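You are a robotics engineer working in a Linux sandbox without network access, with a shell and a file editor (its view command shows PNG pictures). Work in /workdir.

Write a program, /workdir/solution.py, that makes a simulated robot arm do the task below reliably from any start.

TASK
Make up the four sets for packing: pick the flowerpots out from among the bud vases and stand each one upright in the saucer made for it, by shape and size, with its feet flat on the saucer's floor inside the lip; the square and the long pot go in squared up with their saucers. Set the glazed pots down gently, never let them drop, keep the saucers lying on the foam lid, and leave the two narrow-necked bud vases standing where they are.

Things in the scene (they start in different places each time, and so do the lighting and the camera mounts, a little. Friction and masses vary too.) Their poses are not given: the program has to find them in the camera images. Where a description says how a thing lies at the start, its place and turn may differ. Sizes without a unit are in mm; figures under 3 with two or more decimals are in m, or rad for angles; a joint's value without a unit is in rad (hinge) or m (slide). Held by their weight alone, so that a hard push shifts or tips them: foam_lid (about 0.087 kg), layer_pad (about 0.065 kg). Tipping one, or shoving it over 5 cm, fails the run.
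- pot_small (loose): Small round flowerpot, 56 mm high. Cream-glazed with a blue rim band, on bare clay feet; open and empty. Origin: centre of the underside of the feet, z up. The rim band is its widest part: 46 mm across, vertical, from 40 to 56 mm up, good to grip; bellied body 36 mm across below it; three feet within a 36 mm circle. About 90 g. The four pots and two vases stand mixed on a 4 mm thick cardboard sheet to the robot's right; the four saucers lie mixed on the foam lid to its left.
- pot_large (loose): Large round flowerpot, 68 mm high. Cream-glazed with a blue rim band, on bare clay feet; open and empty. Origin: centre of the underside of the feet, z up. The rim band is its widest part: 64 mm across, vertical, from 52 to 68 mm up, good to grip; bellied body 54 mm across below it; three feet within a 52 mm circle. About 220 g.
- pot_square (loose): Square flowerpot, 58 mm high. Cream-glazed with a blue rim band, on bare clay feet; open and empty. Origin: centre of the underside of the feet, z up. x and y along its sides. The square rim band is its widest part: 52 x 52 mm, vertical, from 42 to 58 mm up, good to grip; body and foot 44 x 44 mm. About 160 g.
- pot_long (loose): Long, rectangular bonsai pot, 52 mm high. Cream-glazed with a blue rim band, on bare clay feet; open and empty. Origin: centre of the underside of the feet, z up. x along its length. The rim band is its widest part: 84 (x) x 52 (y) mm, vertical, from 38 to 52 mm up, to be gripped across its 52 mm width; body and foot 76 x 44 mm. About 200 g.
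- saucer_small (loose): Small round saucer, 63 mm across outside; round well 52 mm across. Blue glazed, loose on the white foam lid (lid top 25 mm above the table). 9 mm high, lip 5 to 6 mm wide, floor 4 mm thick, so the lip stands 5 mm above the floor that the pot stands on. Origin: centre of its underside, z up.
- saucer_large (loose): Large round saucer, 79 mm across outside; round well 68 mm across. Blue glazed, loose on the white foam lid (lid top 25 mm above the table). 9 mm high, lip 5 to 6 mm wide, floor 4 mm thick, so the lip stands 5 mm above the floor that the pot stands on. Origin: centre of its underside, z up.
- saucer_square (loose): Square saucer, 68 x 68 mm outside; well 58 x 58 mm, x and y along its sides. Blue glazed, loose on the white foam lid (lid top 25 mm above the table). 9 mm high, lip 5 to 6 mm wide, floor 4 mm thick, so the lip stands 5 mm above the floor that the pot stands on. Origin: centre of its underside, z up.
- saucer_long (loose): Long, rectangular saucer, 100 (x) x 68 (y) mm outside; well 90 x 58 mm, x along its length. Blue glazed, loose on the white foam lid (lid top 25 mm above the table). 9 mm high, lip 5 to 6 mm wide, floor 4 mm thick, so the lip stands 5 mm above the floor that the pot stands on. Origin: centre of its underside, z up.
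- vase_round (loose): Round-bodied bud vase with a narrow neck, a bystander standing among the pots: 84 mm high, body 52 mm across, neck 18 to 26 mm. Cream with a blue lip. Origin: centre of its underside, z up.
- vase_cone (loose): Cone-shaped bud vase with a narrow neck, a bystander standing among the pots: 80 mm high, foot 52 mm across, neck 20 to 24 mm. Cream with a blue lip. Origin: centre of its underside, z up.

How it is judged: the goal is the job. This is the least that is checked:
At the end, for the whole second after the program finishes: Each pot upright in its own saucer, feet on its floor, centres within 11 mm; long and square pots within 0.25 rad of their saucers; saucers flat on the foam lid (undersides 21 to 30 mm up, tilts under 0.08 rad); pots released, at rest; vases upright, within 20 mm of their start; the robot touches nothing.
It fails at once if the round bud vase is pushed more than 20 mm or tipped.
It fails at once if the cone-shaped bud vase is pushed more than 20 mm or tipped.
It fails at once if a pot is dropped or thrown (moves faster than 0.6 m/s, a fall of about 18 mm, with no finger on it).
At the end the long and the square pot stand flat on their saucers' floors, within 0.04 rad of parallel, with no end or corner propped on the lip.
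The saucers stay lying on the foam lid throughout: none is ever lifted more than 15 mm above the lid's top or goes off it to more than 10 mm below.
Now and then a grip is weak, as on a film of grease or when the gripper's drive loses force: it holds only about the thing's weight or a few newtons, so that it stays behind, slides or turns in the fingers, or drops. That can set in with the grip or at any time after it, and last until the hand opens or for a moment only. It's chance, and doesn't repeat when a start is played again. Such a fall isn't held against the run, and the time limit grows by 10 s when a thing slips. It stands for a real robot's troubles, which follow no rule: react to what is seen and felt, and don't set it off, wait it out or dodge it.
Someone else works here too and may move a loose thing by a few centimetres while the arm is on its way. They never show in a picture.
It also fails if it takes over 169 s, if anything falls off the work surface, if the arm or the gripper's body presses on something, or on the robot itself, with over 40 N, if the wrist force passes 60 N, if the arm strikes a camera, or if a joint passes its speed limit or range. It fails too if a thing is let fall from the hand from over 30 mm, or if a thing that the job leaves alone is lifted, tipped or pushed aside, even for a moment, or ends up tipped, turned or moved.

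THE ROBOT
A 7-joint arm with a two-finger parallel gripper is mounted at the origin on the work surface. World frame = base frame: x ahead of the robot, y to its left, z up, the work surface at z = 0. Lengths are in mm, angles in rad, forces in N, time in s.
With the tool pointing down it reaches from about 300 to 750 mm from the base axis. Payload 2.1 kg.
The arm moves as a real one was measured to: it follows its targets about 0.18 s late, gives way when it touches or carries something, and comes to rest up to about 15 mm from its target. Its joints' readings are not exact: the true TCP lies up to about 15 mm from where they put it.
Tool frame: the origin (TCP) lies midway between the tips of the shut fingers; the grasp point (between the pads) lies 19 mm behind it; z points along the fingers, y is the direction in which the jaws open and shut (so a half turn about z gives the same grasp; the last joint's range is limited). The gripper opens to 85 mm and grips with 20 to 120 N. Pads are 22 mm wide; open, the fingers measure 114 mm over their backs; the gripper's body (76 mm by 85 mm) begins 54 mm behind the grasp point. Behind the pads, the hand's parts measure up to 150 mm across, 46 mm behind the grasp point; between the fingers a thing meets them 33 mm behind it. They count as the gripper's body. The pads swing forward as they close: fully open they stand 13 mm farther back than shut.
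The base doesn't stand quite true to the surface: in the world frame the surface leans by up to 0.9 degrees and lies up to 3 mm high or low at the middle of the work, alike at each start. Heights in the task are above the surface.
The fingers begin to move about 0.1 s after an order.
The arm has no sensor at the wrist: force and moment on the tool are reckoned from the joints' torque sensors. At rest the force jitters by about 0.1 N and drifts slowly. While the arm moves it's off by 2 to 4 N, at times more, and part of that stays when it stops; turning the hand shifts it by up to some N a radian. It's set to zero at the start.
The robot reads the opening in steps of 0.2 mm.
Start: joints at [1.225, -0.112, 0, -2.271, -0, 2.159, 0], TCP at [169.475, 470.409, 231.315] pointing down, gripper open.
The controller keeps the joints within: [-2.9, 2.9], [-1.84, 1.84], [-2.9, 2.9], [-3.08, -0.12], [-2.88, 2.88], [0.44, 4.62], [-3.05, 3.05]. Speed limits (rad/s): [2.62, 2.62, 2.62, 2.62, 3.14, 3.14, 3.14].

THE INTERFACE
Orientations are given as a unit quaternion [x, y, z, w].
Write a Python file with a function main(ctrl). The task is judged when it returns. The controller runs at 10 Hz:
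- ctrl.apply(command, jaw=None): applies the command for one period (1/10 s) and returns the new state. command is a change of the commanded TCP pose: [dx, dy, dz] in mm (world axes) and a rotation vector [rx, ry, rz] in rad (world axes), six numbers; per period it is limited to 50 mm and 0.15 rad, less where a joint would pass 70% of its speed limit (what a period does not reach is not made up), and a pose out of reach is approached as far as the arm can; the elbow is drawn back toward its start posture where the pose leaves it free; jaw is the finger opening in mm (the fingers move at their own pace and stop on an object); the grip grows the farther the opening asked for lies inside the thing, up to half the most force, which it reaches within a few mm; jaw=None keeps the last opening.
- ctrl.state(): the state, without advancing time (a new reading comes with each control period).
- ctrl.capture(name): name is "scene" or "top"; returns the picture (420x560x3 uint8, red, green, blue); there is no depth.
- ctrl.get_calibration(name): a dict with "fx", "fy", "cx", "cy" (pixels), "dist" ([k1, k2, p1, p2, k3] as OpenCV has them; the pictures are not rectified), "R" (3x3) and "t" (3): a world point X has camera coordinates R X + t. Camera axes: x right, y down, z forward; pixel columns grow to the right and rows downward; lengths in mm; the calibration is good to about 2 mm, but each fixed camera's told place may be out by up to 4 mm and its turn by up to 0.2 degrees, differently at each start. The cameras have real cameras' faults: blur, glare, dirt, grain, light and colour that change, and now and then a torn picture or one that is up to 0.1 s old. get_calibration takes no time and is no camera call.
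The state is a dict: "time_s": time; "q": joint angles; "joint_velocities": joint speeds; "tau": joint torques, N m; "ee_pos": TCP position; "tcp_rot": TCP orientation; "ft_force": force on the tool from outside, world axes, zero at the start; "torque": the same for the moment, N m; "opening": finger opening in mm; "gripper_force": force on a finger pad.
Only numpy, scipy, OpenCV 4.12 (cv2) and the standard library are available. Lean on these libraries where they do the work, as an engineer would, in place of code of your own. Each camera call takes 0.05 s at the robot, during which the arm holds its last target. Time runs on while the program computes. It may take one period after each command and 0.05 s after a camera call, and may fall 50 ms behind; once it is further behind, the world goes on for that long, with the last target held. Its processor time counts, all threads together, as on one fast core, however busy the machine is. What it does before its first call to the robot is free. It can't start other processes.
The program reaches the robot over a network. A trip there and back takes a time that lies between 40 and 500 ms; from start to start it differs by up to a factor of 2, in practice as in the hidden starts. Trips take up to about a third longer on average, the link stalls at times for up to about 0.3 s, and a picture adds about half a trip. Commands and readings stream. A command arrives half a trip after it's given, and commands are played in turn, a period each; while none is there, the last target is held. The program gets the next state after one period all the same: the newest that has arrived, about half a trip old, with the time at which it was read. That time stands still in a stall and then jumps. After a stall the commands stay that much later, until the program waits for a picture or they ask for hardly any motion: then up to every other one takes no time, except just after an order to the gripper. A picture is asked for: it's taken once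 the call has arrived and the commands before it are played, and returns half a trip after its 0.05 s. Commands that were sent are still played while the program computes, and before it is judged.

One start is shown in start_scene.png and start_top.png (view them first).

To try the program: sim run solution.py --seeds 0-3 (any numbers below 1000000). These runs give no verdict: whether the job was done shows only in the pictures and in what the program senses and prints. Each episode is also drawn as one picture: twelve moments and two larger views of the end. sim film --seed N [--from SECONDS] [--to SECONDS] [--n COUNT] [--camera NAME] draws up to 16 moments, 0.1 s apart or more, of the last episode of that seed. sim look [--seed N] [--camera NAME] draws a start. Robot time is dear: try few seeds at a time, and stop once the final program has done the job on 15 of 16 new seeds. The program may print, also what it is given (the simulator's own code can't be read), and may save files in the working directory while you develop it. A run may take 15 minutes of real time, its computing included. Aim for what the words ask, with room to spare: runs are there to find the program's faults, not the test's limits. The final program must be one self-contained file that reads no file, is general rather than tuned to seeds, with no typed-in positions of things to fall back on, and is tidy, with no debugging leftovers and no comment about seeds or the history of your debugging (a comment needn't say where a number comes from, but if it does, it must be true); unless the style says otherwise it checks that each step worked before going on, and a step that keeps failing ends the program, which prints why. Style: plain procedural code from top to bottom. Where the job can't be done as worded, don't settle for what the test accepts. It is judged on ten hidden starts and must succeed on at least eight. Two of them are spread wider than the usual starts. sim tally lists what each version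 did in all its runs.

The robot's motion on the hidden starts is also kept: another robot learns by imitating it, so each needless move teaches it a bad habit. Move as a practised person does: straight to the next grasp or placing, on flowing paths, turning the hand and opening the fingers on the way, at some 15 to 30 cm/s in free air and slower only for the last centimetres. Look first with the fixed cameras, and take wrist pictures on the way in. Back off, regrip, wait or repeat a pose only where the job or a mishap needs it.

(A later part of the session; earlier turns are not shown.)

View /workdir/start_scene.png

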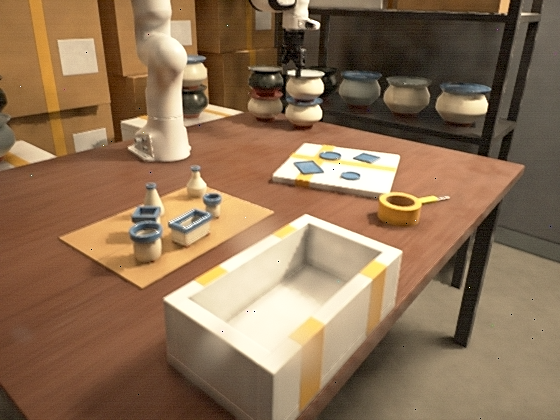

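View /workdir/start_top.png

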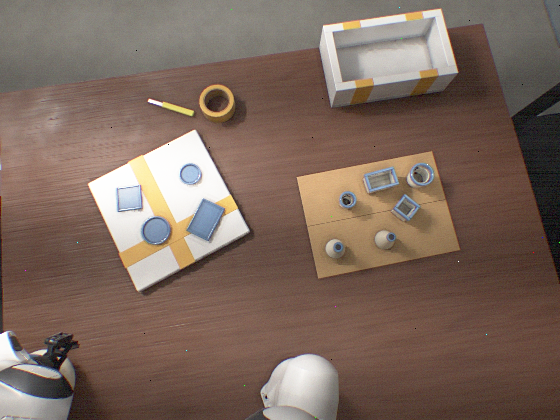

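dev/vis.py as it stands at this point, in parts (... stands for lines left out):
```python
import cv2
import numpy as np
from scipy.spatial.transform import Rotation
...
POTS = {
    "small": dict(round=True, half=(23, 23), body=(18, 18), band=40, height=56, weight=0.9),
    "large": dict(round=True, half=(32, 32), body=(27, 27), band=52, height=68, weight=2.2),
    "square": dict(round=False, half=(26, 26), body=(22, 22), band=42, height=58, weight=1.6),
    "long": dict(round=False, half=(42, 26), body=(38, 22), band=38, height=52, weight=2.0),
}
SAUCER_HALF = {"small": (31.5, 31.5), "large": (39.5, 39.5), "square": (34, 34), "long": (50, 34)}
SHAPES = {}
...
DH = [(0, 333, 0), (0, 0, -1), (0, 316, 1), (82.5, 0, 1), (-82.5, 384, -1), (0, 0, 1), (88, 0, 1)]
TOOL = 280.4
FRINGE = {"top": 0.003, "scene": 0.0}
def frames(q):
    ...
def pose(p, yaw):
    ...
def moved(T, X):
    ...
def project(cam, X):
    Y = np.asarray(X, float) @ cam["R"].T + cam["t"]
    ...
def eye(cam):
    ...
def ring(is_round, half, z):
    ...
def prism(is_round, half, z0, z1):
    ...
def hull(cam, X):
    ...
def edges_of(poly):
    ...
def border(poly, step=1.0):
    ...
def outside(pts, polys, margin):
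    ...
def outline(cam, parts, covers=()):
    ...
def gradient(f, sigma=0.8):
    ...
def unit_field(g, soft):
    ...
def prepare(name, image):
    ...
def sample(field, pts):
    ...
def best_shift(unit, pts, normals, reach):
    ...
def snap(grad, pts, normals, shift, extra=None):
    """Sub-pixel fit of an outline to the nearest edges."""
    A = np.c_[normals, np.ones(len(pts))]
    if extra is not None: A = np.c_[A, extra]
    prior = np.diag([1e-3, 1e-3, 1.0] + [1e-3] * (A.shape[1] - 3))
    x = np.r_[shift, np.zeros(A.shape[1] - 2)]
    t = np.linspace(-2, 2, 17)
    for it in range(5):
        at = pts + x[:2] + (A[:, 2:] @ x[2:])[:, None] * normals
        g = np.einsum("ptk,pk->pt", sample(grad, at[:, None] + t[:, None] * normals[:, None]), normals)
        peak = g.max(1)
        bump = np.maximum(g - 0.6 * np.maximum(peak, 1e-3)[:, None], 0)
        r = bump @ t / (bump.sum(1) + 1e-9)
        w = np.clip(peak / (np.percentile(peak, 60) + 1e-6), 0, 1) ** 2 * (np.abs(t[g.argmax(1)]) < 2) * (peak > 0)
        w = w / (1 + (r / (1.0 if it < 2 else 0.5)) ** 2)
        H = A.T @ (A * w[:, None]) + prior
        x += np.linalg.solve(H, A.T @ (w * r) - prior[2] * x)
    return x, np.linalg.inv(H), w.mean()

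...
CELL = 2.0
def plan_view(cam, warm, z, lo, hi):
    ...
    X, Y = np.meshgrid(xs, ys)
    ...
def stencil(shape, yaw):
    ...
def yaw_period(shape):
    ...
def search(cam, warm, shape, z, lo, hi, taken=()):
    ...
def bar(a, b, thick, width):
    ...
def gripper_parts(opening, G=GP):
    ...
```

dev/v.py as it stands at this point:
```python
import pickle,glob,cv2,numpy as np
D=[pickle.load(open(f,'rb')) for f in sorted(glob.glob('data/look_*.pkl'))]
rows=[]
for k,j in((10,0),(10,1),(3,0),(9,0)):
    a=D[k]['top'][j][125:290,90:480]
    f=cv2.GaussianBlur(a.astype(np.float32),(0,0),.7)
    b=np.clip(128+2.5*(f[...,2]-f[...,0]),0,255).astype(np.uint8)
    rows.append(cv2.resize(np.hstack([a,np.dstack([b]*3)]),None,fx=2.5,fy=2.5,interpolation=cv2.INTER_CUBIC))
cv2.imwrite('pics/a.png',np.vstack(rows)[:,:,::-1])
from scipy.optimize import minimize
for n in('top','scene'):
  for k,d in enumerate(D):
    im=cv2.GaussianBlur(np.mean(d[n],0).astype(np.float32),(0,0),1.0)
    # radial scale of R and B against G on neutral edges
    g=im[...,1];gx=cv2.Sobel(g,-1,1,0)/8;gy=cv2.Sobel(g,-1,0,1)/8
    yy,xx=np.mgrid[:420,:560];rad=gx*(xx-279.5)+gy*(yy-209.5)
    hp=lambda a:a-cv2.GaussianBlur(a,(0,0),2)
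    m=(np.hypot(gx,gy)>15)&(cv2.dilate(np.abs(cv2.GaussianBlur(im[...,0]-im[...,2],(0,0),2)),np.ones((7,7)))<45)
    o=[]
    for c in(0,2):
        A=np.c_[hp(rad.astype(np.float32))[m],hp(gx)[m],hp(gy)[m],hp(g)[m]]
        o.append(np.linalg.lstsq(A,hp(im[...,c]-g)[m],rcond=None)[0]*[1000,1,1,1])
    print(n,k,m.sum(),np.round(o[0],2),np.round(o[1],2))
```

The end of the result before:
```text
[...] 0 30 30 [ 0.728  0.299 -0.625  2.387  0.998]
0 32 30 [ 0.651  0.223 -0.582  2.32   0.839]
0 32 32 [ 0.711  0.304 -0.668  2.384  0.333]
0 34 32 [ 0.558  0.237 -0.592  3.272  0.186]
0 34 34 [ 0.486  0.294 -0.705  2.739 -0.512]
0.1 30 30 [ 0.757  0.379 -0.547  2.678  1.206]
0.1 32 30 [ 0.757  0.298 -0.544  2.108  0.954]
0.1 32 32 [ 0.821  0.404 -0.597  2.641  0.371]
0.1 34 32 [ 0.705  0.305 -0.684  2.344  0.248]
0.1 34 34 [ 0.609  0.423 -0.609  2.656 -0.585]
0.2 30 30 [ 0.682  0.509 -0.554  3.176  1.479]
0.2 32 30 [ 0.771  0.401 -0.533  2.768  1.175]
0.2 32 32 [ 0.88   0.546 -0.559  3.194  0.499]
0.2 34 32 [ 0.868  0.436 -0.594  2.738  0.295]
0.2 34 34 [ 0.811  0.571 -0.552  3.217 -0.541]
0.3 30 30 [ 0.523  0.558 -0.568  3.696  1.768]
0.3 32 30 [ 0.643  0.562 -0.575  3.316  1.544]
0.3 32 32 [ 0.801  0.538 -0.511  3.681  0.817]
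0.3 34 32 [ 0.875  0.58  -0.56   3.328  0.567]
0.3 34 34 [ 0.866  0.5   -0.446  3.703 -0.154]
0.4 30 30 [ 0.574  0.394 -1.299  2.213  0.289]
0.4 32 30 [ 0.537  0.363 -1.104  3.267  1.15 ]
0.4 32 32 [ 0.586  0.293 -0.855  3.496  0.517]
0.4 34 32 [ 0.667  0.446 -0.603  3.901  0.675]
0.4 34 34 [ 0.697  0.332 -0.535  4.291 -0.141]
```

```bash
cd /workdir; cat > solution.py <<'E'
"""Stand four flowerpots in their saucers, leaving the two bud vases alone."""
from itertools import permutations
from types import SimpleNamespace

import cv2
import numpy as np
from scipy.spatial.transform import Rotation

cv2.setNumThreads(1)

# ---------------------------------------------------------------- the things (mm, rad, N)

SHEET, LID, FLOOR = 4.0, 25.0, 4.0
POTS = {
    "small": dict(round=True, half=(23, 23), body=(18, 18), band=40, height=56, weight=0.9),
    "large": dict(round=True, half=(32, 32), body=(27, 27), band=52, height=68, weight=2.2),
    "square": dict(round=False, half=(26, 26), body=(22, 22), band=42, height=58, weight=1.6),
    "long": dict(round=False, half=(42, 26), body=(38, 22), band=38, height=52, weight=2.0),
}
SAUCERS = {"small": (31.5, 31.5), "large": (39.5, 39.5), "square": (34, 34), "long": (50, 34)}
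VASE = dict(round=True, half=(12.5, 12.5), body=(26, 26), band=76, height=82)
WORK_AREA = np.array([[200.0, -620.0], [800.0, 620.0]])

# ---------------------------------------------------------------- the robot

LINKS = [(0, 333, 0), (0, 0, -1), (0, 316, 1), (82.5, 0, 1), (-82.5, 384, -1), (0, 0, 1), (88, 0, 1)]
TOOL = 280.4
FLIP = np.diag([1.0, -1.0, -1.0, 1.0])
DEADBAND = np.array([0.008, 0.020, 0.008, 0.025, 0.018, 0.018, 0.021])
SAG = 1.5
CAP = dict(centre=(90.0, 73.0, 0.0), radii=(34.0, 33.0), slant=0.25)
FRINGE = {"top": 0.003, "scene": 0.0}
DT = 0.1
SPEED, TURN_RATE = 270.0, 1.1
GRIP_DEPTH = 24.0
TRIES = 4

JOINTS, SURFACE = np.arange(7), np.arange(7, 10)
CAMERAS = {"top": np.arange(10, 16), "scene": np.arange(16, 22)}


class Failure(Exception):
    """A step that keeps failing."""


# ---------------------------------------------------------------- geometry

def pose(p, yaw=0.0):
    c, s = np.cos(yaw), np.sin(yaw)
    return np.array([[c, -s, 0, p[0]], [s, c, 0, p[1]], [0, 0, 1, p[2]], [0, 0, 0, 1]])


def yaw_of(T):
    return np.arctan2(T[1, 0], T[0, 0])


def wrap(angle, period=2 * np.pi):
    return (angle + period / 2) % period - period / 2


def turn(rotvec):
    return cv2.Rodrigues(np.array(rotvec, float))[0]


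def placed(T, points):
    return np.asarray(points, float) @ T[:3, :3].T + T[:3, 3]


def difference(A, B):
    return np.r_[A[:3, 3] - B[:3, 3], Rotation.from_matrix(A[:3, :3] @ B[:3, :3].T).as_rotvec()]


def nudged(T, change):
    out = T.copy()
    out[:3, 3] += change[:3]
    out[:3, :3] = turn(change[3:]) @ T[:3, :3]
    return out


def frames(q):
    T, out = np.eye(4), []
    for (a, d, twist), angle in zip(LINKS, q):
        c, s, ca, sa = np.cos(angle), np.sin(angle), 1 - abs(twist), twist
        T = T @ np.array([[c, -s, 0, a], [s * ca, c * ca, -sa, -d * sa],
                          [s * sa, c * sa, ca, d * ca], [0, 0, 0, 1]])
        out.append(T)
    return out + [T @ pose((0, 0, TOOL)) @ FLIP]


def jacobian(links):
    axes = np.array([T[:3, 2] for T in links[:7]])
    levers = links[-1][:3, 3] - np.array([T[:3, 3] for T in links[:7]])
    return np.c_[np.cross(axes, levers), axes].T


def ring(is_round, half, z):
    if is_round:
        a = np.arange(24) * np.pi / 12
        xy = np.c_[np.cos(a), np.sin(a)] * 1.005
    else:
        xy = np.array([[1, 1], [-1, 1], [-1, -1], [1, -1]])
    return np.c_[xy * half, np.full(len(xy), z)]


def prism(is_round, half, z0, z1):
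    return np.r_[ring(is_round, half, z0), ring(is_round, half, z1)]


def bar(a, b, thick, wide):
    t = np.arange(8) * np.pi / 4
    disc = np.c_[np.cos(t), np.sin(t)] * thick
    yz = np.r_[a + disc, b + disc]
    return np.vstack([np.c_[np.full(16, x), yz] for x in (-wide, wide)])


def tip_height(opening):
    return 57.5 - np.sqrt(57.5 ** 2 - (opening / 2 - 5.7) ** 2)


G = dict(r=36.5, z1=118, bx=18, by=38, z2=100, px=18, py=22, z3=88, padt=7.5, ct=4.5, cw=15, st=5, sw=17, dt=5, dw=10, ft=5, fw=12, tip=0)


def gripper_parts(opening, G=G):
    y, tip = opening / 2, tip_height(opening)
    knuckle, drive = np.array([13.2, 101.7]), np.array([30.6, 107.7])
    pivot = np.array([y + 7.5, tip + 44.2])
    heel = pivot + (18, 6.5)
    span = np.linalg.norm(heel - drive)
    u = (heel - drive) / span
    along = (31.8 ** 2 - 48 ** 2 + span ** 2) / (2 * span)
    elbow = drive + along * u + np.sqrt(max(31.8 ** 2 - along ** 2, 0)) * np.array([-u[1], u[0]])
    finger = [prism(False, (11, G['padt'] / 2), tip + G['tip'], tip + 39) + (0, y + G['padt'] / 2, 0),
              bar(knuckle, pivot, G['st'], G['sw']), bar(drive, elbow, G['dt'], G['dw']), bar(elbow, heel, G['ct'], G['cw']),
              np.r_[bar(heel, pivot, G['ft'], G['fw']), bar(pivot, pivot - (2, 10), 4, 11)]]
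    palm = np.r_[ring(False, (G['bx'], G['by']), G['z1']), ring(False, (G['px'], G['by']), G['z2']), ring(False, (G['px'], G['py']), G['z3'])]
    return finger + [X * (1, -1, 1) for X in finger] + [palm, prism(True, (G['r'], G['r']), G['z1'], 173.4)]


def cap_rim():
    flat = ring(True, CAP["radii"], 0)
    return np.c_[flat[:, 0] * np.cos(CAP["slant"]), -flat[:, 0] * np.sin(CAP["slant"]), flat[:, 1]] + CAP["centre"]


def arm_parts(links):
    ball = np.r_[ring(True, (1, 1), 0), ring(True, (1, 1), 0)[:, [0, 2, 1]], ring(True, (1, 1), 0)[:, [2, 0, 1]]][::2]
    wrist = links[4][:3, 3]
    bones = [(links[1][:3, 3], links[2][:3, 3], 95), (links[2][:3, 3], links[3][:3, 3], 105),
             (placed(links[3], (-82.5, 0, 0)), placed(links[4], (0, 0, -200)), 75),
             (placed(links[4], (0, 20, -200)), placed(links[4], (0, 75, 0)), 65),
             (wrist, links[6][:3, 3], 62), (placed(links[6], (0, 0, -55)), placed(links[6], (0, 0, 80)), 55),
             (placed(links[6], (0, 0, 80)), placed(links[6], (45, 45, 80)), 40)]
    return [np.r_[a + r * ball, b + r * ball] for a, b, r in bones]


def symmetry(thing):
    return np.pi / 2 if thing.half[0] == thing.half[1] else np.pi


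def solids(thing):
    """Upright prisms (half sizes, bottom, top) that enclose a thing."""
    if thing.role == "vase":
        return [(thing.body, 0, 42), ((19, 19), 42, 58), ((13, 13), 58, 84)]
    if thing.role == "pot":
        return [(thing.body, 0, thing.band), (thing.half, thing.band, thing.height)]
    return [(thing.half, 0, thing.height)]


def side_gap(is_round, half, local):
    if is_round:
        return np.linalg.norm(local[..., :2], axis=-1) - half[0]
    d = np.abs(local[..., :2]) - half
    return np.linalg.norm(np.maximum(d, 0), axis=-1) + np.minimum(d.max(-1), 0)


# ---------------------------------------------------------------- the estimate

def make_things():
    things = []
    for kind in ("long", "large", "square", "small"):
        things.append(dict(POTS[kind], role="pot", kind=kind, base=SHEET, wall=6))
    for kind in ("long", "large", "square", "small"):
        things.append(dict(role="saucer", kind=kind, round=POTS[kind]["round"], half=SAUCERS[kind],
                           band=0, height=9, base=LID, wall=0))
    for kind in ("first", "second"):
        things.append(dict(VASE, role="vase", kind=kind, base=SHEET, wall=5))
    return [SimpleNamespace(**t, name=f"{t['kind']} {t['role']}", slots=22 + 4 * i + np.arange(4),
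                            held=False, seated=False, lost=False, views=dict(top=0, scene=0)) for i, t in enumerate(things)]


def make_job(ctrl):
    things = make_things()
    state = ctrl.state()
    spread = np.r_[[0.007] * 7, 2.0, 0.008, 0.008, ([2.5] * 3 + [0.0022] * 3) * 2, np.zeros(4 * len(things))]
    start = frames(state["q"])[-1]
    return SimpleNamespace(
        ctrl=ctrl, state=state, things=things, x=np.zeros(len(spread)), P=np.diag(spread ** 2),
        calibration={name: ctrl.get_calibration(name) for name in CAMERAS},
        pots={t.kind: t for t in things if t.role == "pot"},
        saucers={t.kind: t for t in things if t.role == "saucer"},
        command=start, wanted=[start] * 4, push=np.zeros(7), trim=np.zeros(6), load=0.0, holding=None)


def camera(job, name, x):
    told, error = job.calibration[name], x[CAMERAS[name]]
    eye = -told["R"].T @ told["t"] + error[:3]
    return dict(told, R=told["R"] @ turn(error[3:]), eye=eye)


def project(cam, points):
    local = (np.asarray(points, float) - cam["eye"]) @ cam["R"].T
    u = local[..., :2] / local[..., 2:]
    r2 = (u * u).sum(-1, keepdims=True)
    k = cam["dist"]
    return u * (1 + r2 * (k[0] + r2 * (k[1] + r2 * k[4]))) * (cam["fx"], cam["fy"]) + (cam["cx"], cam["cy"])


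def surface_frame(x):
    lift, lean_x, lean_y = x[SURFACE]
    T = pose((0, 0, lift - 500 * lean_x))
    T[:3, :3] = turn((lean_y, -lean_x, 0))
    return T


def true_frames(x, q):
    to_surface = np.linalg.inv(surface_frame(x))
    return [to_surface @ T for T in frames(q + x[JOINTS])]


def hand_pose(job, x=None, q=None):
    x = job.x if x is None else x
    return np.linalg.inv(surface_frame(x)) @ frames((job.state["q"] if q is None else q) + x[JOINTS])[-1]


def thing_pose(job, thing, x=None, q=None):
    x = job.x if x is None else x
    T = pose(x[thing.slots[:3]], x[thing.slots[3]])
    return hand_pose(job, x, q) @ T if thing.held else T


def view(job, name, x=None):
    """The camera in the frame of the work surface."""
    x = job.x if x is None else x
    cam, S = camera(job, name, x), surface_frame(x)
    return dict(cam, R=cam["R"] @ S[:3, :3], eye=S[:3, :3].T @ (cam["eye"] - S[:3, 3]))


def linearise(job, function, slots):
    value = np.atleast_1d(function(job.x))
    H = np.zeros((len(value), len(job.x)))
    for i in slots:
        x = job.x.copy()
        x[i] += 1e-5
        H[:, i] = (function(x) - value) / 1e-5
    return value, H


def fuse(job, function, slots, measured, noise, gate=4.0, tag=""):
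    value, H = linearise(job, function, slots)
    surprise = measured - value
    S = H @ job.P @ H.T + noise
    distance = np.sqrt(surprise @ np.linalg.solve(S, surprise))
    job.ctrl.note("fuse", tag, surprise, np.sqrt(np.diag(S)), distance)
    if distance > gate:
        return False
    if distance > 2:
        S = S + noise * (distance ** 2 / 4 - 1)
    gain = job.P @ H.T @ np.linalg.inv(S)
    job.x = job.x + gain @ surprise
    job.P = job.P - gain @ S @ gain.T
    return True


def restate(job, thing, function, spread):
    value, H = linearise(job, function, np.r_[JOINTS, SURFACE, thing.slots])
    F = np.eye(len(job.x))
    F[thing.slots] = H
    job.x[thing.slots] = value
    job.P = F @ job.P @ F.T
    job.P[thing.slots, thing.slots] += np.square(spread)
    thing.views = dict(top=0, scene=0)


# ---------------------------------------------------------------- pictures

def hull(cam, points):
    return cv2.convexHull(project(cam, points).astype(np.float32))[:, 0].astype(float)


def sides(polygon):
    d = np.roll(polygon, -1, 0) - polygon
    length = np.linalg.norm(d, axis=1) + 1e-9
    return d, length, np.c_[d[:, 1], -d[:, 0]] / length[:, None]


def border(polygon, step=1.0):
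    d, length, normal = sides(polygon)
    ends = np.cumsum(length)
    s = np.arange(step / 2, ends[-1], step)
    i = np.searchsorted(ends, s)
    return polygon[i] + d[i] * (1 - (ends[i] - s) / length[i])[:, None], normal[i]


def outside(points, polygons, margin):
    free = np.ones(len(points), bool)
    for polygon in polygons:
        normal = sides(polygon)[2]
        free &= (points @ normal.T - (polygon * normal).sum(1)).max(1) > margin
    return free


def silhouette(polygons):
    points, normals = [], []
    for i, polygon in enumerate(polygons):
        p, n = border(polygon)
        others = polygons[:i] + polygons[i + 1:]
        keep = outside(np.r_[p + 0.3 * n, p + 2.5 * n], others, 0).reshape(2, -1).all(0)
        points.append(p[keep])
        normals.append(n[keep])
    return np.vstack(points), np.vstack(normals)


def gradient(channel, blur=0.8):
    channel = cv2.GaussianBlur(channel, (0, 0), blur)
    return cv2.merge([cv2.Sobel(channel, -1, 1, 0, scale=1 / 8), cv2.Sobel(channel, -1, 0, 1, scale=1 / 8)])


def directions(grad, soft=3.0):
    return grad / np.sqrt(grad[..., 0] ** 2 + grad[..., 1] ** 2 + np.float32(soft ** 2))[..., None]


def sample(field, points):
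    return cv2.remap(field, points.astype(np.float32), None, cv2.INTER_LINEAR)


def develop(name, image):
    median = cv2.medianBlur(image, 3)
    red, green, blue = cv2.split(np.where(cv2.absdiff(image, median) > 90, median, image).astype(np.float32))
    rows, cols = red.shape
    red, blue = [cv2.warpAffine(c, cv2.getRotationMatrix2D(((cols - 1) / 2, (rows - 1) / 2), 0, 1 - k),
                                (cols, rows), borderMode=cv2.BORDER_REPLICATE)
                 for c, k in ((red, FRINGE[name]), (blue, -FRINGE[name]))]
    return SimpleNamespace(name=name, warmth=red - blue, colour_edges=gradient(red - blue),
                           light_edges=gradient((red + green + blue) / 3))


def take_picture(job, name):
    before = job.state
    picture = develop(name, job.ctrl.capture(name))
    job.state = job.ctrl.state()
    picture.q = 0.75 * job.state["q"] + 0.25 * before["q"]
    picture.blur = 0.3 * np.linalg.norm(job.state["ee_pos"] - before["ee_pos"])
    picture.opening = job.state["opening"]
    return picture


def best_shift(edges, points, normals, reach):
    shifts = np.stack(np.meshgrid(*[np.arange(-r, r + 1) for r in reach]), -1).reshape(-1, 2)
    points, normals = (points[::2], normals[::2]) if len(points) > 80 else (points, normals)
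    found = directions(sample(edges, shifts[:, None] + points))
    scores = found.reshape(len(shifts), -1) @ normals.ravel() / len(points)
    return shifts[scores.argmax()].astype(float), scores.max()


def snap(edges, points, normals, shift, modes):
    A = np.c_[normals, modes]
    fit = np.r_[shift, np.zeros(A.shape[1] - 2)]
    prior = np.diag([1e-3, 1e-3] + [1.0] * (A.shape[1] - 2))
    t = np.linspace(-2, 2, 17)
    for scale in (1.0, 1.0, 0.5, 0.5):
        at = points + fit[:2] + (A[:, 2:] @ fit[2:])[:, None] * normals
        g = np.einsum("ptk,pk->pt", sample(edges, at[:, None] + t[:, None] * normals[:, None]), normals)
        peak = np.maximum(g.max(1), 1e-3)
        bump = np.maximum(g - 0.6 * peak[:, None], 0)
        offset = bump @ t / (bump.sum(1) + 1e-9)
        weight = np.minimum(peak / np.percentile(peak, 50), 1) ** 2 * (np.abs(t[g.argmax(1)]) < 2) * (peak > 0.5)
        weight /= 1 + (offset / scale) ** 2
        H = A.T @ (A * weight[:, None]) + prior
        fit += np.linalg.solve(H, A.T @ (weight * offset) - prior[:, 2:] @ fit[2:])
    return fit, np.linalg.inv(H) * 0.6 ** 2


def thing_shapes(job, cam, thing, q):
    T = thing_pose(job, thing, q=q)
    return [hull(cam, placed(T, prism(thing.round, *solid))) for solid in solids(thing)]


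def survey_shapes(job, picture):
    cam = view(job, picture.name)
    links = true_frames(job.x, picture.q)
    picture.robot = [hull(cam, placed(links[-1], part)) for part in gripper_parts(picture.opening)]
    picture.arm = [hull(cam, part) for part in arm_parts(links)] if picture.name == "top" else []
    picture.shapes = {t.name: thing_shapes(job, cam, t, picture.q) for t in job.things if not t.lost}


def covers_of(job, picture, cam, thing):
    def depth(t):
        return np.linalg.norm(thing_pose(job, t, q=picture.q)[:2, 3] - cam["eye"][:2])
    covers = picture.robot + picture.arm
    for other in job.things:
        if other is thing or other.lost or other.role == "saucer":
            continue
        if thing.role == "saucer" or picture.name == "scene" and depth(other) < depth(thing):
            covers = covers + picture.shapes[other.name]
    return covers


def thing_outline(job, picture, cam, thing):
    T = thing_pose(job, thing, q=picture.q)
    points, normals = border(hull(cam, placed(T, prism(thing.round, thing.half, thing.band, thing.height))))
    inner = np.zeros(len(points))
    if picture.name == "top" and thing.wall:
        p, n = border(hull(cam, placed(T, ring(thing.round, np.subtract(thing.half, thing.wall), thing.height))))
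        points, normals, inner = np.r_[points, p], np.r_[normals, -n], np.r_[inner, np.ones(len(p))]
    seen = outside(points, covers_of(job, picture, cam, thing), 1.5)
    return points[seen], normals[seen], inner[seen], seen.mean()


def measure_thing(job, picture, thing, reach):
    cam = view(job, picture.name)
    points, normals, inner, share = thing_outline(job, picture, cam, thing)
    if share < 0.4:
        return None
    shift, score = best_shift(picture.colour_edges, points, normals, reach)
    middle = (0, 0, thing.height - 2 if picture.name == "top" and thing.wall else (thing.band + thing.height) / 2)
    centre = project(cam, placed(thing_pose(job, thing, q=picture.q), middle))
    modes = [1 - inner, inner]
    with_yaw = picture.name == "top" and not thing.round
    if with_yaw:
        lever = points - centre
        modes.append((lever[:, 1] * normals[:, 0] - lever[:, 0] * normals[:, 1]) * 0.2)
    fit, cov = snap(picture.colour_edges, points, normals, shift, np.transpose(modes))
    return SimpleNamespace(score=score, share=share, shift=fit[:2], pixel=centre + fit[:2], cov=cov[:2, :2], middle=middle, size=fit[2:4],
                           yaw=job.x[thing.slots[3]] + 0.2 * fit[4] if with_yaw else None,
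                           yaw_var=0.04 * cov[4, 4] if with_yaw else None)


def fuse_thing(job, picture, thing, seen):
    def pixel(x):
        return project(view(job, picture.name, x), placed(thing_pose(job, thing, x, picture.q), seen.middle))
    slots = np.r_[CAMERAS[picture.name], SURFACE, thing.slots, JOINTS if thing.held else []].astype(int)
    floor = (0.25 if picture.name == "top" else 0.3) ** 2 * (1 + thing.views[picture.name]) ** 2
    good = fuse(job, pixel, slots, seen.pixel, seen.cov + floor * np.eye(2),
                tag=f"{picture.name} {thing.name} sc{seen.score:.2f} sh{seen.share:.2f} {np.round(seen.size, 2)}")
    if good and seen.yaw is not None:
        fuse(job, lambda x: x[thing.slots[3:]], thing.slots[3:], seen.yaw, np.eye(1) * (seen.yaw_var + 0.006 ** 2), tag="yaw")
    thing.views[picture.name] += good
    return good


def sight_hand(job, picture):
    cam, links = view(job, picture.name), true_frames(job.x, picture.q)
    if picture.name == "top":
        link, middle, floor = 5, CAP["centre"], 0.5
        points, normals = border(hull(cam, placed(links[link], cap_rim())))
    else:
        link, middle, floor = -1, (0, 0, 70), 0.35
        points, normals = silhouette(picture.robot)
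        covers = [hull(cam, placed(links[link], prism(True, (45, 45), 174, 230)))]
        for thing in job.things:
            if thing.role != "saucer" and not thing.lost:
                covers += picture.shapes[thing.name]
        seen = outside(points, covers, 1.5)
        points, normals = points[seen], normals[seen]
    if len(points) < 40:
        return False

    def pixel(x):
        return project(view(job, picture.name, x), placed(true_frames(x, picture.q)[link], middle))
    slots = np.r_[JOINTS, CAMERAS[picture.name]]
    expected, H = linearise(job, pixel, slots)
    reach = np.ceil(3 * np.sqrt(np.diag(H @ job.P @ H.T)) + 2).astype(int)
    shift, score = best_shift(picture.light_edges, points, normals, reach)
    if score < 0.35:
        return False
    fit, cov = snap(picture.light_edges, points, normals, shift, np.ones(len(points)))
    noise = cov[:2, :2] + (floor ** 2 + (picture.blur / 2.5) ** 2) * np.eye(2)
    return fuse(job, pixel, slots, expected + fit[:2], noise, tag=f"{picture.name} hand sc{score:.2f} {fit[2]:.2f} blur{picture.blur:.1f}")


# ---------------------------------------------------------------- finding things

CELL = 2.0


def stencil(thing, yaw):
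    n = int(np.hypot(*thing.half) / CELL) + 3
    out = np.zeros((2 * n + 1, 2 * n + 1, 2), np.float32)
    rims = [(np.add(thing.half, 1), 1)] + [(np.subtract(thing.half, thing.wall + 0.5), -1)] * (thing.wall > 0)
    count = 0
    for half, sign in rims:
        points, normals = border(placed(pose((0, 0, 0), yaw), ring(thing.round, half, 0))[:, :2] / CELL + n, 0.5)
        col, row = np.round(points).astype(int).T
        np.add.at(out, (row, col), sign * normals)
        count += len(points)
    return out / count


def search(job, picture, thing, area, height):
    cam = view(job, "top")
    X, Y = np.meshgrid(*[np.arange(lo, hi, CELL) for lo, hi in np.transpose(area)])
    plan = sample(picture.warmth, project(cam, np.dstack([X, Y, np.full_like(X, height + thing.height - 3)])))
    plan = directions(gradient(plan, 1.0))
    best = (-1.0, None, 0.0)
    for yaw in [0.0] if thing.round else np.arange(0, symmetry(thing) - 0.01, np.pi / 16):
        template = stencil(thing, yaw)
        n = len(template) // 2
        scores = cv2.matchTemplate(plan, template, cv2.TM_CCORR)
        for other in job.things:
            if other is not thing and not other.lost and not other.held and (other.role != "saucer" or thing.role != "pot"):
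                col, row = (job.x[other.slots[:2]] - area[0]) / CELL - n
                cv2.circle(scores, (int(col), int(row)), int((min(other.half) + min(thing.half) - 4) / CELL), 0, -1)
        _, score, _, at = cv2.minMaxLoc(scores)
        if score > best[0]:
            best = (score, area[0] + (np.array(at) + n) * CELL, yaw)
    return best


def area_around(points, margin):
    return np.array([np.min(points, 0) - margin, np.max(points, 0) + margin])


def relocate(job, picture, thing, area, least):
    score, xy, yaw = search(job, picture, thing, area, thing.base)
    job.ctrl.note("search", thing.name, score, xy, yaw)
    if score < least:
        return False
    restate(job, thing, lambda x: np.r_[xy, thing.base, yaw], (15, 15, 0.4, 0.2))
    thing.lost = False
    return True


def polish(job, picture, thing):
    """Fit a freshly found thing twice, the second time from the better yaw."""
    seen = measure_thing(job, picture, thing, (3, 3))
    if seen and seen.yaw is not None:
        job.x[thing.slots[3]] = seen.yaw
        seen = measure_thing(job, picture, thing, (3, 3))
    return bool(seen) and fuse_thing(job, picture, thing, seen)


def survey(job):
    for thing in job.things:
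        thing.lost = True
    for _ in range(2 * TRIES):
        top = take_picture(job, "top")
        found = []
        for thing in job.things:
            if not thing.lost:
                continue
            group = [job.x[t.slots[:2]] for t in job.things
                     if not t.lost and (t.role == "saucer") == (thing.role == "saucer")]
            area = WORK_AREA.copy()
            if thing.role == "vase" and group:
                area = area_around(group, 230)
                area[1, 0] = min(area[1, 0], 720)
            elif thing.role == "saucer":
                area[0, 1] = -130
            else:
                area[1, 1] = 180
            if relocate(job, top, thing, area, 0.7):
                found.append(thing)
        survey_shapes(job, top)
        for thing in found:
            polish(job, top, thing)
        if not any(t.lost for t in job.things):
            break
    else:
        raise Failure("cannot find the " + ", ".join(t.name for t in job.things if t.lost))
    scene = take_picture(job, "scene")
    survey_shapes(job, scene)
    for thing in sorted(job.things, key=lambda t: t.role != "saucer"):
        seen = measure_thing(job, scene, thing, (5, 5) if thing is job.things[4] else (3, 3))
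        if seen and seen.score > 0.55 and seen.share > 0.7 and thing.role != "vase":
            fuse_thing(job, scene, thing, seen)
    survey_shapes(job, scene)
    sight_hand(job, scene)


def check_from_top(job, top):
    survey_shapes(job, top)
    for thing in job.things:
        if thing.held:
            continue
        seen = None if thing.lost else measure_thing(job, top, thing, (3, 3))
        if not thing.lost and (not seen or seen.share < 0.85):
            continue
        if seen and seen.score > 0.6 and fuse_thing(job, top, thing, seen):
            continue
        area = WORK_AREA if thing.lost else area_around([job.x[thing.slots[:2]]], 130)
        if relocate(job, top, thing, area, 0.75):
            print(f"the {thing.name} has moved")
            polish(job, top, thing)
            survey_shapes(job, top)


def still_there(job, scene, thing):
    seen = measure_thing(job, scene, thing, (2, 2))
    if not seen:
        return True
    wide = measure_thing(job, scene, thing, (24, 10))
    job.ctrl.note("still", thing.name, seen.score, seen.share, seen.shift, wide.score, wide.shift)
    if seen.score > 0.5 and wide.score < seen.score + 0.15 and np.abs(seen.shift).max() < 2:
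        if seen.share > 0.7:
            fuse_thing(job, scene, thing, seen)
        return True
    return False


def look(job):
    scene, top = take_picture(job, "scene"), take_picture(job, "top")
    survey_shapes(job, scene)
    sight_hand(job, scene)
    sight_hand(job, top)
    check_from_top(job, top)
    survey_shapes(job, scene)
    return scene


# ---------------------------------------------------------------- moving

def goal_now(job):
    """The pose last asked for, in the surface's frame."""
    return hand_pose(job) @ np.linalg.inv(frames(job.state["q"])[-1]) @ job.wanted[-1]


def step(job, goal, jaw=None, learn=(0, 0, 0, 0, 0, 0), assist=True):
    links = frames(job.state["q"])
    wanted = links[-1] @ np.linalg.inv(hand_pose(job)) @ goal
    J = jacobian(links)
    behind = np.linalg.pinv(J) @ difference(wanted, links[-1])
    job.push += 0.5 * (assist * DEADBAND * np.clip(behind / 0.004, -1, 1) - job.push)
    limit = np.repeat([3.0, 0.015], 3)
    job.trim += 0.15 * np.multiply(learn, np.clip(difference(job.wanted[-3], links[-1]), -limit, limit))
    command = nudged(wanted, J @ job.push + job.trim + (0, 0, SAG * job.load, 0, 0, 0))
    change = difference(command, job.command)
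    change /= max(1, np.linalg.norm(change[:3]) / 48, np.linalg.norm(change[3:]) / 0.145)
    job.ctrl.note("step", wanted, job.push.copy(), job.trim.copy())
    job.state = job.ctrl.apply(change, jaw)
    job.command = nudged(job.command, change)
    job.wanted = job.wanted[1:] + [wanted]


def hold(job, periods, jaw=None):
    for _ in range(periods):
        job.state = job.ctrl.apply(np.zeros(6), jaw)


def grip_lost(job):
    return job.holding is not None and job.state["opening"] < 2 * job.holding.half[1] - 4


def obstacles(job, skip=()):
    return [(t, thing_pose(job, t)) for t in job.things if not (t.held or t.lost or t in skip)]


def safe_height(job, xy, skip, slope):
    """Lowest TCP height at which the hand and what it holds pass over everything at the points xy."""
    pot = job.holding
    levels = [(62.0, 0.0), (78.0, -35.0)]
    if pot:
        levels.append((max(pot.half) if pot.round else np.hypot(*pot.half), -job.x[pot.slots[2]]))
    height = np.zeros(len(xy))
    for thing, T in obstacles(job, skip):
        local = placed(np.linalg.inv(T), np.c_[xy, np.zeros(len(xy))])
        for half, _, top in solids(thing):
            gap = side_gap(thing.round, half, local)
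            for radius, below in levels:
                height = np.maximum(height, T[2, 3] + top + below + 22 - slope * np.maximum(gap - radius - 12, 0))
    return height


def route(job, goal, rise):
    start = goal_now(job)
    a, b = start[:3, 3], goal[:3, 3]
    share = np.linspace(0, 1, 60)
    xy = a[:2] + share[:, None] * (b - a)[:2]
    radius = np.linalg.norm(xy, axis=1)
    xy *= np.maximum(1, min(370, radius[0], radius[-1]) / radius)[:, None]
    z = np.maximum(safe_height(job, xy, (), 1.5), a[2] + rise + share * (b[2] - a[2] - rise))
    tops = cv2.convexHull(np.r_[np.c_[share, z], [[0, -1e3], [1, -1e3]]].astype(np.float32))[:, 0]
    tops = tops[tops[:, 1] > -1e3]
    tops = tops[np.argsort(tops[:, 0])]
    z = np.interp(share, *tops.T)
    bearing = np.arctan2(xy[[0, -1], 1], xy[[0, -1], 0])
    yaws = bearing + wrap(np.array([yaw_of(start), yaw_of(goal)]) - bearing)
    path = np.r_[[np.r_[a, yaws[0]]], np.c_[xy, z, yaws[0] + share * (yaws[1] - yaws[0])], [np.r_[b, yaws[1]]]]
    d = np.diff(path, axis=0)
    seconds = np.maximum.reduce([np.linalg.norm(d[:, :3], axis=1) / SPEED, np.abs(d[:, 2]) / 160,
                                 np.abs(d[:, 3]) / TURN_RATE])
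    clock = np.r_[0, np.cumsum(seconds + 1e-6)]
    ticks = np.linspace(0, clock[-1], int(np.ceil(clock[-1] / DT)) + 1)
    window = np.hanning(9)[1:-1] / np.hanning(9).sum()
    return np.transpose([np.convolve(np.pad(np.interp(ticks, clock, c), (5, 6), "edge"), window, "valid")
                         for c in path.T])


def travel(job, goal, jaw=None, rise=0.0):
    path = route(job, goal, rise)
    job.trim *= 0.0
    for i, point in enumerate(path):
        step(job, pose(point[:3], point[3]), jaw if i > len(path) / 3 else None)
        if grip_lost(job):
            return False
    for _ in range(2):
        step(job, goal)
    hold(job, 1)
    return not grip_lost(job)


def descend(job, goal, gate, tolerance, speed, beyond):
    """Go straight down to goal, no lower than gate until lined up. True if something stopped the hand."""
    at = goal_now(job)
    offset, z = difference(at, goal) * (1, 1, 0, 1, 1, 1), at[2, 3]
    forces, heights, pace, waited = [], [], 0.0, 0
    for _ in range(90):
        error = difference(goal, hand_pose(job))
        lined_up = np.hypot(*error[:2]) < tolerance and abs(error[5]) < 0.012 * tolerance or waited > 15 or z < gate - 1
        left = z - (goal[2, 3] if lined_up else gate)
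        waited += not lined_up and left < 2
        pace = min(pace + 35, speed, (22 if beyond and lined_up else 0) + 3.5 * max(left, 0) + 8 * lined_up)
        z = max(z - pace * DT, goal[2, 3] - beyond)
        offset *= 0.5
        target = nudged(goal, offset)
        target[2, 3] = z
        step(job, target, learn=(1, 1, 0, 1, 1, 1))
        forces.append(job.state["ft_force"][2])
        heights.append(hand_pose(job)[2, 3])
        job.ctrl.note("desc", error, z - goal[2, 3], forces[-1], job.state["gripper_force"])
        if grip_lost(job):
            return False
        if len(forces) > 4:
            rise = forces[-1] - np.median(forces[-12:-2])
            if rise > 7 or rise > 3 and heights[-2] - heights[-1] < 0.6 and heights[-1] > z + 5:
                return True
        if not beyond and heights[-1] < goal[2, 3] + 3.5:
            return False
        if z <= goal[2, 3] - beyond and len(heights) > 4 and heights[-4] - heights[-1] < 0.5:
            return bool(beyond)
    return False


def stand_clear(job, xy):
    """Swing the arm just far enough aside for the top camera to see the place xy."""
    cam = view(job, "top")
    spot = project(cam, ring(True, (75, 75), 50) + np.r_[xy, 0])
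    here = goal_now(job)
    for swing in sorted(np.arange(-1.2, 1.21, 0.08), key=abs):
        links = true_frames(job.x, job.state["q"] + swing * np.eye(7)[0])
        shapes = [hull(cam, part) for part in arm_parts(links) + [placed(links[-1], prism(True, (70, 70), -40, 170))]]
        if outside(spot, shapes, 2).all():
            break
    goal = pose((0, 0, 0), swing) @ pose(here[:3, 3], yaw_of(here))
    goal[2, 3] = max(here[2, 3], safe_height(job, goal[None, :2, 3], (), 1.5)[0], 175 if job.holding else 140)
    return travel(job, goal, rise=20)


# ---------------------------------------------------------------- planning

def jaw_for(pot, play):
    return min(2 * pot.half[1] + play, 85.0)


def grip_height(pot):
    return pot.height - GRIP_DEPTH - tip_height(2 * pot.half[1])


def clearances(pot, T, yaws, play, others):
    """Room between the open hand around a pot at T and the other things, for each yaw of the hand."""
    points = np.vstack([part for part in gripper_parts(jaw_for(pot, play))[:10]])
    points = points[points[:, 2] < 75][::2] + (0, 0, grip_height(pot))
    points = np.r_[points, points * (-1, 1, 1)]
    clouds = np.array([placed(pose(T[:3, 3], yaw), points) for yaw in yaws])
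    room = np.full(len(yaws), 60.0)
    for thing, at in others:
        if thing.role != "saucer" and np.linalg.norm(at[:2, 3] - T[:2, 3]) < 170:
            local = placed(np.linalg.inv(at), clouds)
            for half, _, top in solids(thing):
                gap, above = side_gap(thing.round, half, local), np.maximum(local[..., 2] - top, 0)
                room = np.minimum(room, np.where(above > 0, np.hypot(np.maximum(gap, 0), above), gap).min(1))
    return room


def hand_yaws(pot, T):
    bearing = np.arctan2(T[1, 3], T[0, 3])
    yaws = np.arange(24) * np.pi / 12 if pot.round else yaw_of(T) + np.arange(0, 6.2, symmetry(pot))
    twist = wrap(yaws - bearing)
    return bearing + twist[np.abs(twist) < 2.5]


def crowding(room):
    return (np.maximum(20 - room, 0) / 6) ** 2


def seat_pose(job, pot):
    return thing_pose(job, job.saucers[pot.kind]) @ pose((0, 0, FLOOR))


def plan_yaws(job, pot, at_pick, at_place, yaw_now):
    """The hand's yaw for taking and for placing a pot: room for the fingers, little turning."""
    T, seat = thing_pose(job, pot), seat_pose(job, pot)
    picks, places = hand_yaws(pot, T), hand_yaws(pot, seat)
    pick_room = clearances(pot, T, picks, 26, at_pick)
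    cost = (crowding(pick_room) + 0.4 * np.abs(picks - yaw_now) + 0.15 * picks ** 2)[:, None] \
        + crowding(clearances(pot, seat, places, 18, at_place) + 4) + 0.1 * places ** 2 + 0.4 * np.abs(places - picks[:, None])
    i, j = np.unravel_index(cost.argmin(), cost.shape)
    return SimpleNamespace(cost=cost[i, j], pick=picks[i], place=places[j], room=pick_room[i])


def hidden_share(cam, thing, T, others):
    points, _ = border(hull(cam, placed(T, prism(thing.round, thing.half, thing.band, thing.height))), 3.0)
    near = [hull(cam, placed(at, prism(t.round, t.half, 0, t.height))) for t, at in others
            if np.linalg.norm(at[:3, 3] - cam["eye"]) < np.linalg.norm(T[:3, 3] - cam["eye"])]
    return 1 - outside(points, near, 1.5).mean()


def plan_order(job):
    cam = view(job, "scene")
    vases = [(t, T) for t, T in obstacles(job) if t.role == "vase"]
    known = {}

    def cost(kind, done):
        if (kind, done) not in known:
            pot, saucer = job.pots[kind], job.saucers[kind]
            standing = [(p, thing_pose(job, p)) for k, p in job.pots.items() if k != kind and k not in done]
            seated = [(job.pots[k], seat_pose(job, job.pots[k])) for k in done]
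            known[kind, done] = plan_yaws(job, pot, vases + standing, seated, 0.0).cost \
                + 3 * hidden_share(cam, saucer, thing_pose(job, saucer), standing + seated) \
                + 2 * hidden_share(cam, pot, thing_pose(job, pot), standing) + 0.5 * (not done and kind != "small")
        return known[kind, done]
    return min(permutations(job.pots), key=lambda order: sum(cost(k, frozenset(order[:i])) for i, k in enumerate(order)))


# ---------------------------------------------------------------- taking and placing

def forget(job, pot):
    pot.held, pot.lost, pot.seated, job.holding, job.load = False, True, False, None, 0.0


def look_again(job, xy):
    stand_clear(job, xy)
    look(job)


def take(job, pot):
    others = obstacles(job, (pot,))
    plan = plan_yaws(job, pot, others, others, yaw_of(goal_now(job)))
    jaw = jaw_for(pot, np.clip(26 + (plan.room - 12), 16, 26))
    T = thing_pose(job, pot)
    hover = pose(T[:3, 3], plan.pick)
    hover[2, 3] = max(T[2, 3] + pot.height + 18, safe_height(job, T[None, :2, 3], (), 1.5)[0] - 12)
    job.ctrl.note("plan", pot.name, plan)
    travel(job, hover, jaw, rise=0)
    scene = look(job)
    if not still_there(job, scene, pot):
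        print(f"the {pot.name} is not where it was")
        look_again(job, T[:2, 3])
        return False
    T = thing_pose(job, pot)
    yaw = plan.pick if pot.round else plan.pick + wrap(yaw_of(T) - plan.pick, symmetry(pot))
    grasp = pose(T[:3, 3] + (0, 0, grip_height(pot)), yaw)
    if descend(job, grasp, T[2, 3] + pot.height, 3.5, 110, 0):
        print(f"the fingers met something beside the {pot.name}")
        look_again(job, T[:2, 3])
        return False
    width = 2 * pot.half[1]
    openings = []
    for _ in range(15):
        step(job, grasp, width - 14, learn=(1, 1, 0, 1, 1, 1))
        openings.append(job.state["opening"])
        job.ctrl.note("close", difference(grasp, hand_pose(job)), job.state["opening"], job.state["gripper_force"])
        if len(openings) > 2 and openings[-1] < jaw - 4 and abs(openings[-1] - openings[-2]) < 0.5:
            break
    if abs(openings[-1] - width) > 3.5:
        print(f"missed the {pot.name}: the fingers closed to {openings[-1]:.0f} mm")
        hold(job, 4, jaw)
        look_again(job, T[:2, 3])
        return False
    quarter = np.round(wrap(yaw_of(T) - yaw) / (np.pi / 2)) * np.pi / 2

    def in_hand(x):
        p = (np.linalg.inv(hand_pose(job, x)) @ thing_pose(job, pot, x))[:3, 3]
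        return np.array([p[0], 0, p[2], quarter])
    restate(job, pot, in_hand, (0.8, 0.4, 0.7, 0.004))
    pot.held, pot.seated, job.holding, job.load = True, False, pot, pot.weight
    job.place_yaw = plan.place
    return True


def hand_for_seat(job, pot):
    seat, inside = seat_pose(job, pot), job.x[pot.slots]
    yaw = job.place_yaw
    if not pot.round:
        yaw += wrap(yaw_of(seat) - inside[3] - yaw, symmetry(pot))
    return pose(seat[:3, 3], yaw) @ pose(-inside[:3])


def let_go(job, pot):
    here = hand_pose(job)
    job.load, job.trim = 0.0, job.trim * 0
    for _ in range(2):
        step(job, here, assist=False)

    def on_saucer(x):
        T = thing_pose(job, pot, x)
        return np.r_[T[:2, 3], LID + FLOOR, yaw_of(T)]
    restate(job, pot, on_saucer, (0.8, 0.8, 0.4, 0.008))
    pot.held, pot.base, job.holding = False, LID + FLOOR, None
    jaw = jaw_for(pot, 18)
    for _ in range(15):
        step(job, here, jaw, assist=False)
        if job.state["opening"] > 2 * pot.half[1] + 5:
            break


def place(job, pot):
    saucer = job.saucers[pot.kind]
    for attempt in range(TRIES):
        hover = hand_for_seat(job, pot) @ pose((0, 0, 30))
        if not travel(job, hover, rise=25 if attempt == 0 else 0):
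            return False
        scene = look(job)
        seen = measure_thing(job, scene, pot, (3, 3))
        if seen and seen.score > 0.4:
            fuse_thing(job, scene, pot, seen)
        if not still_there(job, scene, saucer):
            print(f"the {saucer.name} is not where it was")
            look_again(job, job.x[saucer.slots[:2]])
            continue
        goal = hand_for_seat(job, pot)
        touched = descend(job, goal, goal[2, 3] + 10, 1.5, 60, 12)
        if grip_lost(job):
            return False
        proud = thing_pose(job, pot)[2, 3] - LID - FLOOR
        job.ctrl.note("touch", pot.name, touched, proud, difference(goal, hand_pose(job)))
        if touched and proud < 3.5:
            fuse(job, lambda x: thing_pose(job, pot, x)[2:3, 3], np.r_[JOINTS, SURFACE, pot.slots], LID + FLOOR, np.eye(1) * 0.6 ** 2, tag="contact")
            let_go(job, pot)
            pot.seated = True
            return True
        print(f"the {pot.name} stopped {proud:.1f} mm above its saucer's floor")
    raise Failure(f"cannot seat the {pot.name}")


def do_job(job):
    survey(job)
    for kind in plan_order(job):
        pot = job.pots[kind]
        for _ in range(TRIES):
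            if pot.lost:
                raise Failure(f"cannot find the {pot.name}")
            if not take(job, pot):
                continue
            if place(job, pot):
                break
            print(f"the {pot.name} slipped out of the fingers")
            xy = hand_pose(job)[:2, 3]
            forget(job, pot)
            look_again(job, xy)
        else:
            raise Failure(f"cannot move the {pot.name}")
    look_again(job, job.x[pot.slots[:2]])
    for kind, pot in job.pots.items():
        off = job.x[pot.slots] - job.x[job.saucers[kind].slots]
        print(kind, np.round(off[:2], 1), 0 if pot.round else round(wrap(off[3], symmetry(pot)), 3))
    print(np.round(job.x[:22], 4))


def main(ctrl):
    try:
        do_job(make_job(ctrl))
    except Failure as reason:
        print("stopped:", reason)
E
cat > dev/run.py <<'E'
import pickle,time,traceback,copy
import numpy as np
ns={'__name__':'sol'}
exec(compile(open('/workdir/solution.py').read(),'solution.py','exec'),ns)
class Rec:
    def __init__(s,c): s.c=c;s.log=[]
    def apply(s,cmd,jaw=None):
        r=s.c.apply(cmd,jaw);s.log.append(('apply',np.array(cmd),jaw,r));return r
    def state(s):
        r=s.c.state();s.log.append(('state',r));return r
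    def capture(s,n):
        r=s.c.capture(n);s.log.append(('capture',n,r));return r
    def get_calibration(s,n):
        r=s.c.get_calibration(n);s.log.append(('cal',n,r));return r
    def note(s,*a): s.log.append(('note',)+a)
def main(ctrl):
    r=Rec(ctrl)
    ns['print']=lambda *a:(print('[%.1f]'%ctrl.state()['time_s'],*a),r.note('print',*a))
    try: ns['main'](r)
    except Exception: print(traceback.format_exc())
    f='/workdir/data/run_%d.pkl'%int(time.time()*1000);print(f)
    pickle.dump(r.log,open(f,'wb'))
E
cat > dev/show.py <<'E'
import pickle,sys,glob,numpy as np
np.set_printoptions(linewidth=200,suppress=True,precision=3)
f=sys.argv[1]
if f.lstrip('-').isdigit(): f=sorted(glob.glob('data/run_*.pkl'))[int(f)]
t=0
for e in pickle.load(open(f,'rb')):
    if e[0] in('apply','state'): t=e[-1]['time_s']
    if e[0]=='capture': print('%.2f capture'%t,e[1])
    if e[0]=='note' and e[1] not in sys.argv[2:]+['step']:
        print('%.2f'%t,*[round(float(a),2) if isinstance(a,float) else (np.r_[a[:3].round(1),a[3:].round(3)] if getattr(a,'shape',0)==(6,) else a) for a in e[1:]])
E
cat > dev/dry.py <<'E'
# offline smoke test: recorded start pictures, ideal arm
import sys,pickle,glob,time;sys.path.insert(0,'.')
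from solution import *
np.set_printoptions(linewidth=200,suppress=True,precision=3)
XS=[]
for k,f in enumerate(sorted(glob.glob('data/look_*.pkl'))):
    d=pickle.load(open(f,'rb'))
    class C:
        n=0
        def state(s): return dict(q=np.array([1.225,-.11235,0,-2.27,0,2.159,0]),ee_pos=np.zeros(3),opening=85.4)
        def capture(s,n): s.n+=1;return d[n][(s.n-1)%2]
        def get_calibration(s,n): return d[n+'_cal']
        def note(s,*a):
            if str(k) in sys.argv[1:]: print(*a)
    job=make_job(C());t=time.process_time()
    try: survey(job)
    except Failure as e: print(k,e);continue
    t1=time.process_time();o=plan_order(job)
    print(k,o,'%.2f %.2f'%(t1-t,time.process_time()-t1),job.x[SURFACE],'maxx',max(job.x[p.slots[0]] for p in job.things).round(),len(route(job,pose(np.r_[job.x[job.pots[o[0]].slots[:2]],90]),0)))
E
python3 dev/dry.py 1
```

```text
0 ('small', 'large', 'square', 'long') 0.99 0.12 [ 2.048 -0.008  0.01 ] maxx 584.0 37
search long pot 0.9280438423156738 [ 510. -292.] 1.9634954084936207
search large pot 0.9802162647247314 [524. -44.] 0.0
search square pot 0.9246399402618408 [ 410. -156.] 0.39269908169872414
search small pot 0.9682989716529846 [ 646. -116.] 0.0
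search long saucer 0.8913111686706543 [414. 204.] 1.1780972450961724
search large saucer 0.9615551233291626 [352. 394.] 0.0
search square saucer 0.9248067140579224 [482. 454.] 1.3744467859455345
search small saucer 0.9703391194343567 [570. 310.] 0.0
search first vase 0.9664369225502014 [ 564. -214.] 0.0
search second vase 0.8684511184692383 [ 386. -284.] 0.0
fuse top long pot sc0.89 sh1.00 [-0.13  0.75] [0.372 0.24 ] [5.789 5.614] 0.07580289362558075
fuse yaw [0.] [0.2] 0.0012879533436684623
fuse top large pot sc0.97 sh1.00 [-0.25  0.68] [ 0.148 -0.34 ] [5.835 5.69 ] 0.06491719923761426
fuse top square pot sc0.88 sh1.00 [-0.06  0.75] [-0.185  0.195] [5.897 5.843] 0.04630056243508828
fuse yaw [0.003] [0.2] 0.01475083632318372
fuse top small pot sc0.96 sh1.00 [-0.23  0.77] [-0.037 -0.475] [5.64  5.385] 0.08838193520937347
fuse top long saucer sc0.97 sh1.00 [-0.08  0.  ] [-0.235  0.589] [5.751 5.749] 0.10899412709077488
fuse yaw [-0.] [0.2] 0.0009618054393938356
fuse top large saucer sc0.97 sh1.00 [-0.69  0.  ] [ 0.266 -0.068] [5.862 5.918] 0.046039522379964386
fuse top square saucer sc0.97 sh1.00 [-0.34  0.  ] [-0.291  0.171] [5.744 5.665] 0.05703068659287771
fuse yaw [0.004] [0.2] 0.02144363072739382
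fuse top small saucer sc0.98 sh1.00 [-0.76  0.  ] [-0.022 -0.313] [5.6   5.462] 0.05781558212190032
fuse top first vase sc0.74 sh1.00 [-0.03  0.84] [0.083 0.195] [5.827 5.607] 0.03717144004972048
fuse top second vase sc0.58 sh1.00 [-0.33  0.86] [ 0.271 -0.142] [6.022 5.957] 0.05201288422412866
fuse scene long saucer sc0.89 sh1.00 [-0.76  0.  ] [ 0.235 -0.305] [1.608 1.514] 0.252891646161799
fuse scene large saucer sc0.92 sh1.00 [-0.95  0.  ] [ 0.028 -0.27 ] [0.718 0.593] 0.463189600955237
fuse scene square saucer sc0.92 sh1.00 [0.39 0.  ] [0.14 0.45] [0.689 0.55 ] 0.8213915412483757
fuse scene small saucer sc0.95 sh1.00 [-0.57  0.  ] [-0.189 -1.093] [0.628 0.515] 2.1246065684550066
fuse scene long pot sc0.92 sh1.00 [-0.48  0.  ] [-0.934  3.274] [0.966 1.435] 2.5081728773023686
fuse scene large pot sc0.93 sh1.00 [-0.21  0.  ] [ 0.001 -0.081] [0.523 0.447] 0.1818024506860554
fuse scene square pot sc0.90 sh1.00 [-0.48  0.  ] [-0.652  0.142] [0.543 0.495] 1.2307813839070822
fuse scene small pot sc0.89 sh1.00 [-0.66  0.  ] [0.308 0.526] [0.59  0.596] 0.9756183365216504
fuse scene hand sc0.68 -0.48 blur0.0 [-1.88  3.41] [1.3   1.609] 2.3250744675248747
1 ('large', 'long', 'square', 'small') 1.03 0.11 [0.141 0.001 0.009] maxx 650.0 30
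2 ('small', 'long', 'square', 'large') 1.01 0.12 [ 2.682 -0.01   0.01 ] maxx 608.0 35
3 ('small', 'long', 'large', 'square') 0.95 0.11 [1.92  0.005 0.012] maxx 635.0 38
4 ('small', 'square', 'large', 'long') 0.93 0.11 [ 1.569 -0.01   0.008] maxx 634.0 32
5 ('small', 'large', 'square', 'long') 0.98 0.11 [ 1.876 -0.005  0.007] maxx 650.0 38
6 ('small', 'square', 'long', 'large') 1.07 0.12 [ 1.463 -0.003  0.008] maxx 568.0 33
7 ('long', 'large', 'square', 'small') 1.01 0.12 [ 0.798 -0.002  0.005] maxx 587.0 33
8 ('small', 'long', 'large', 'square') 0.99 0.13 [ 0.554 -0.002  0.005] maxx 649.0 39
9 ('long', 'large', 'square', 'small') 0.98 0.14 [ 2.002 -0.005  0.01 ] maxx 585.0 39
10 cannot find the second vase
11 ('small', 'square', 'large', 'long') 0.97 0.13 [1.063 0.001 0.008] maxx 628.0 36
```

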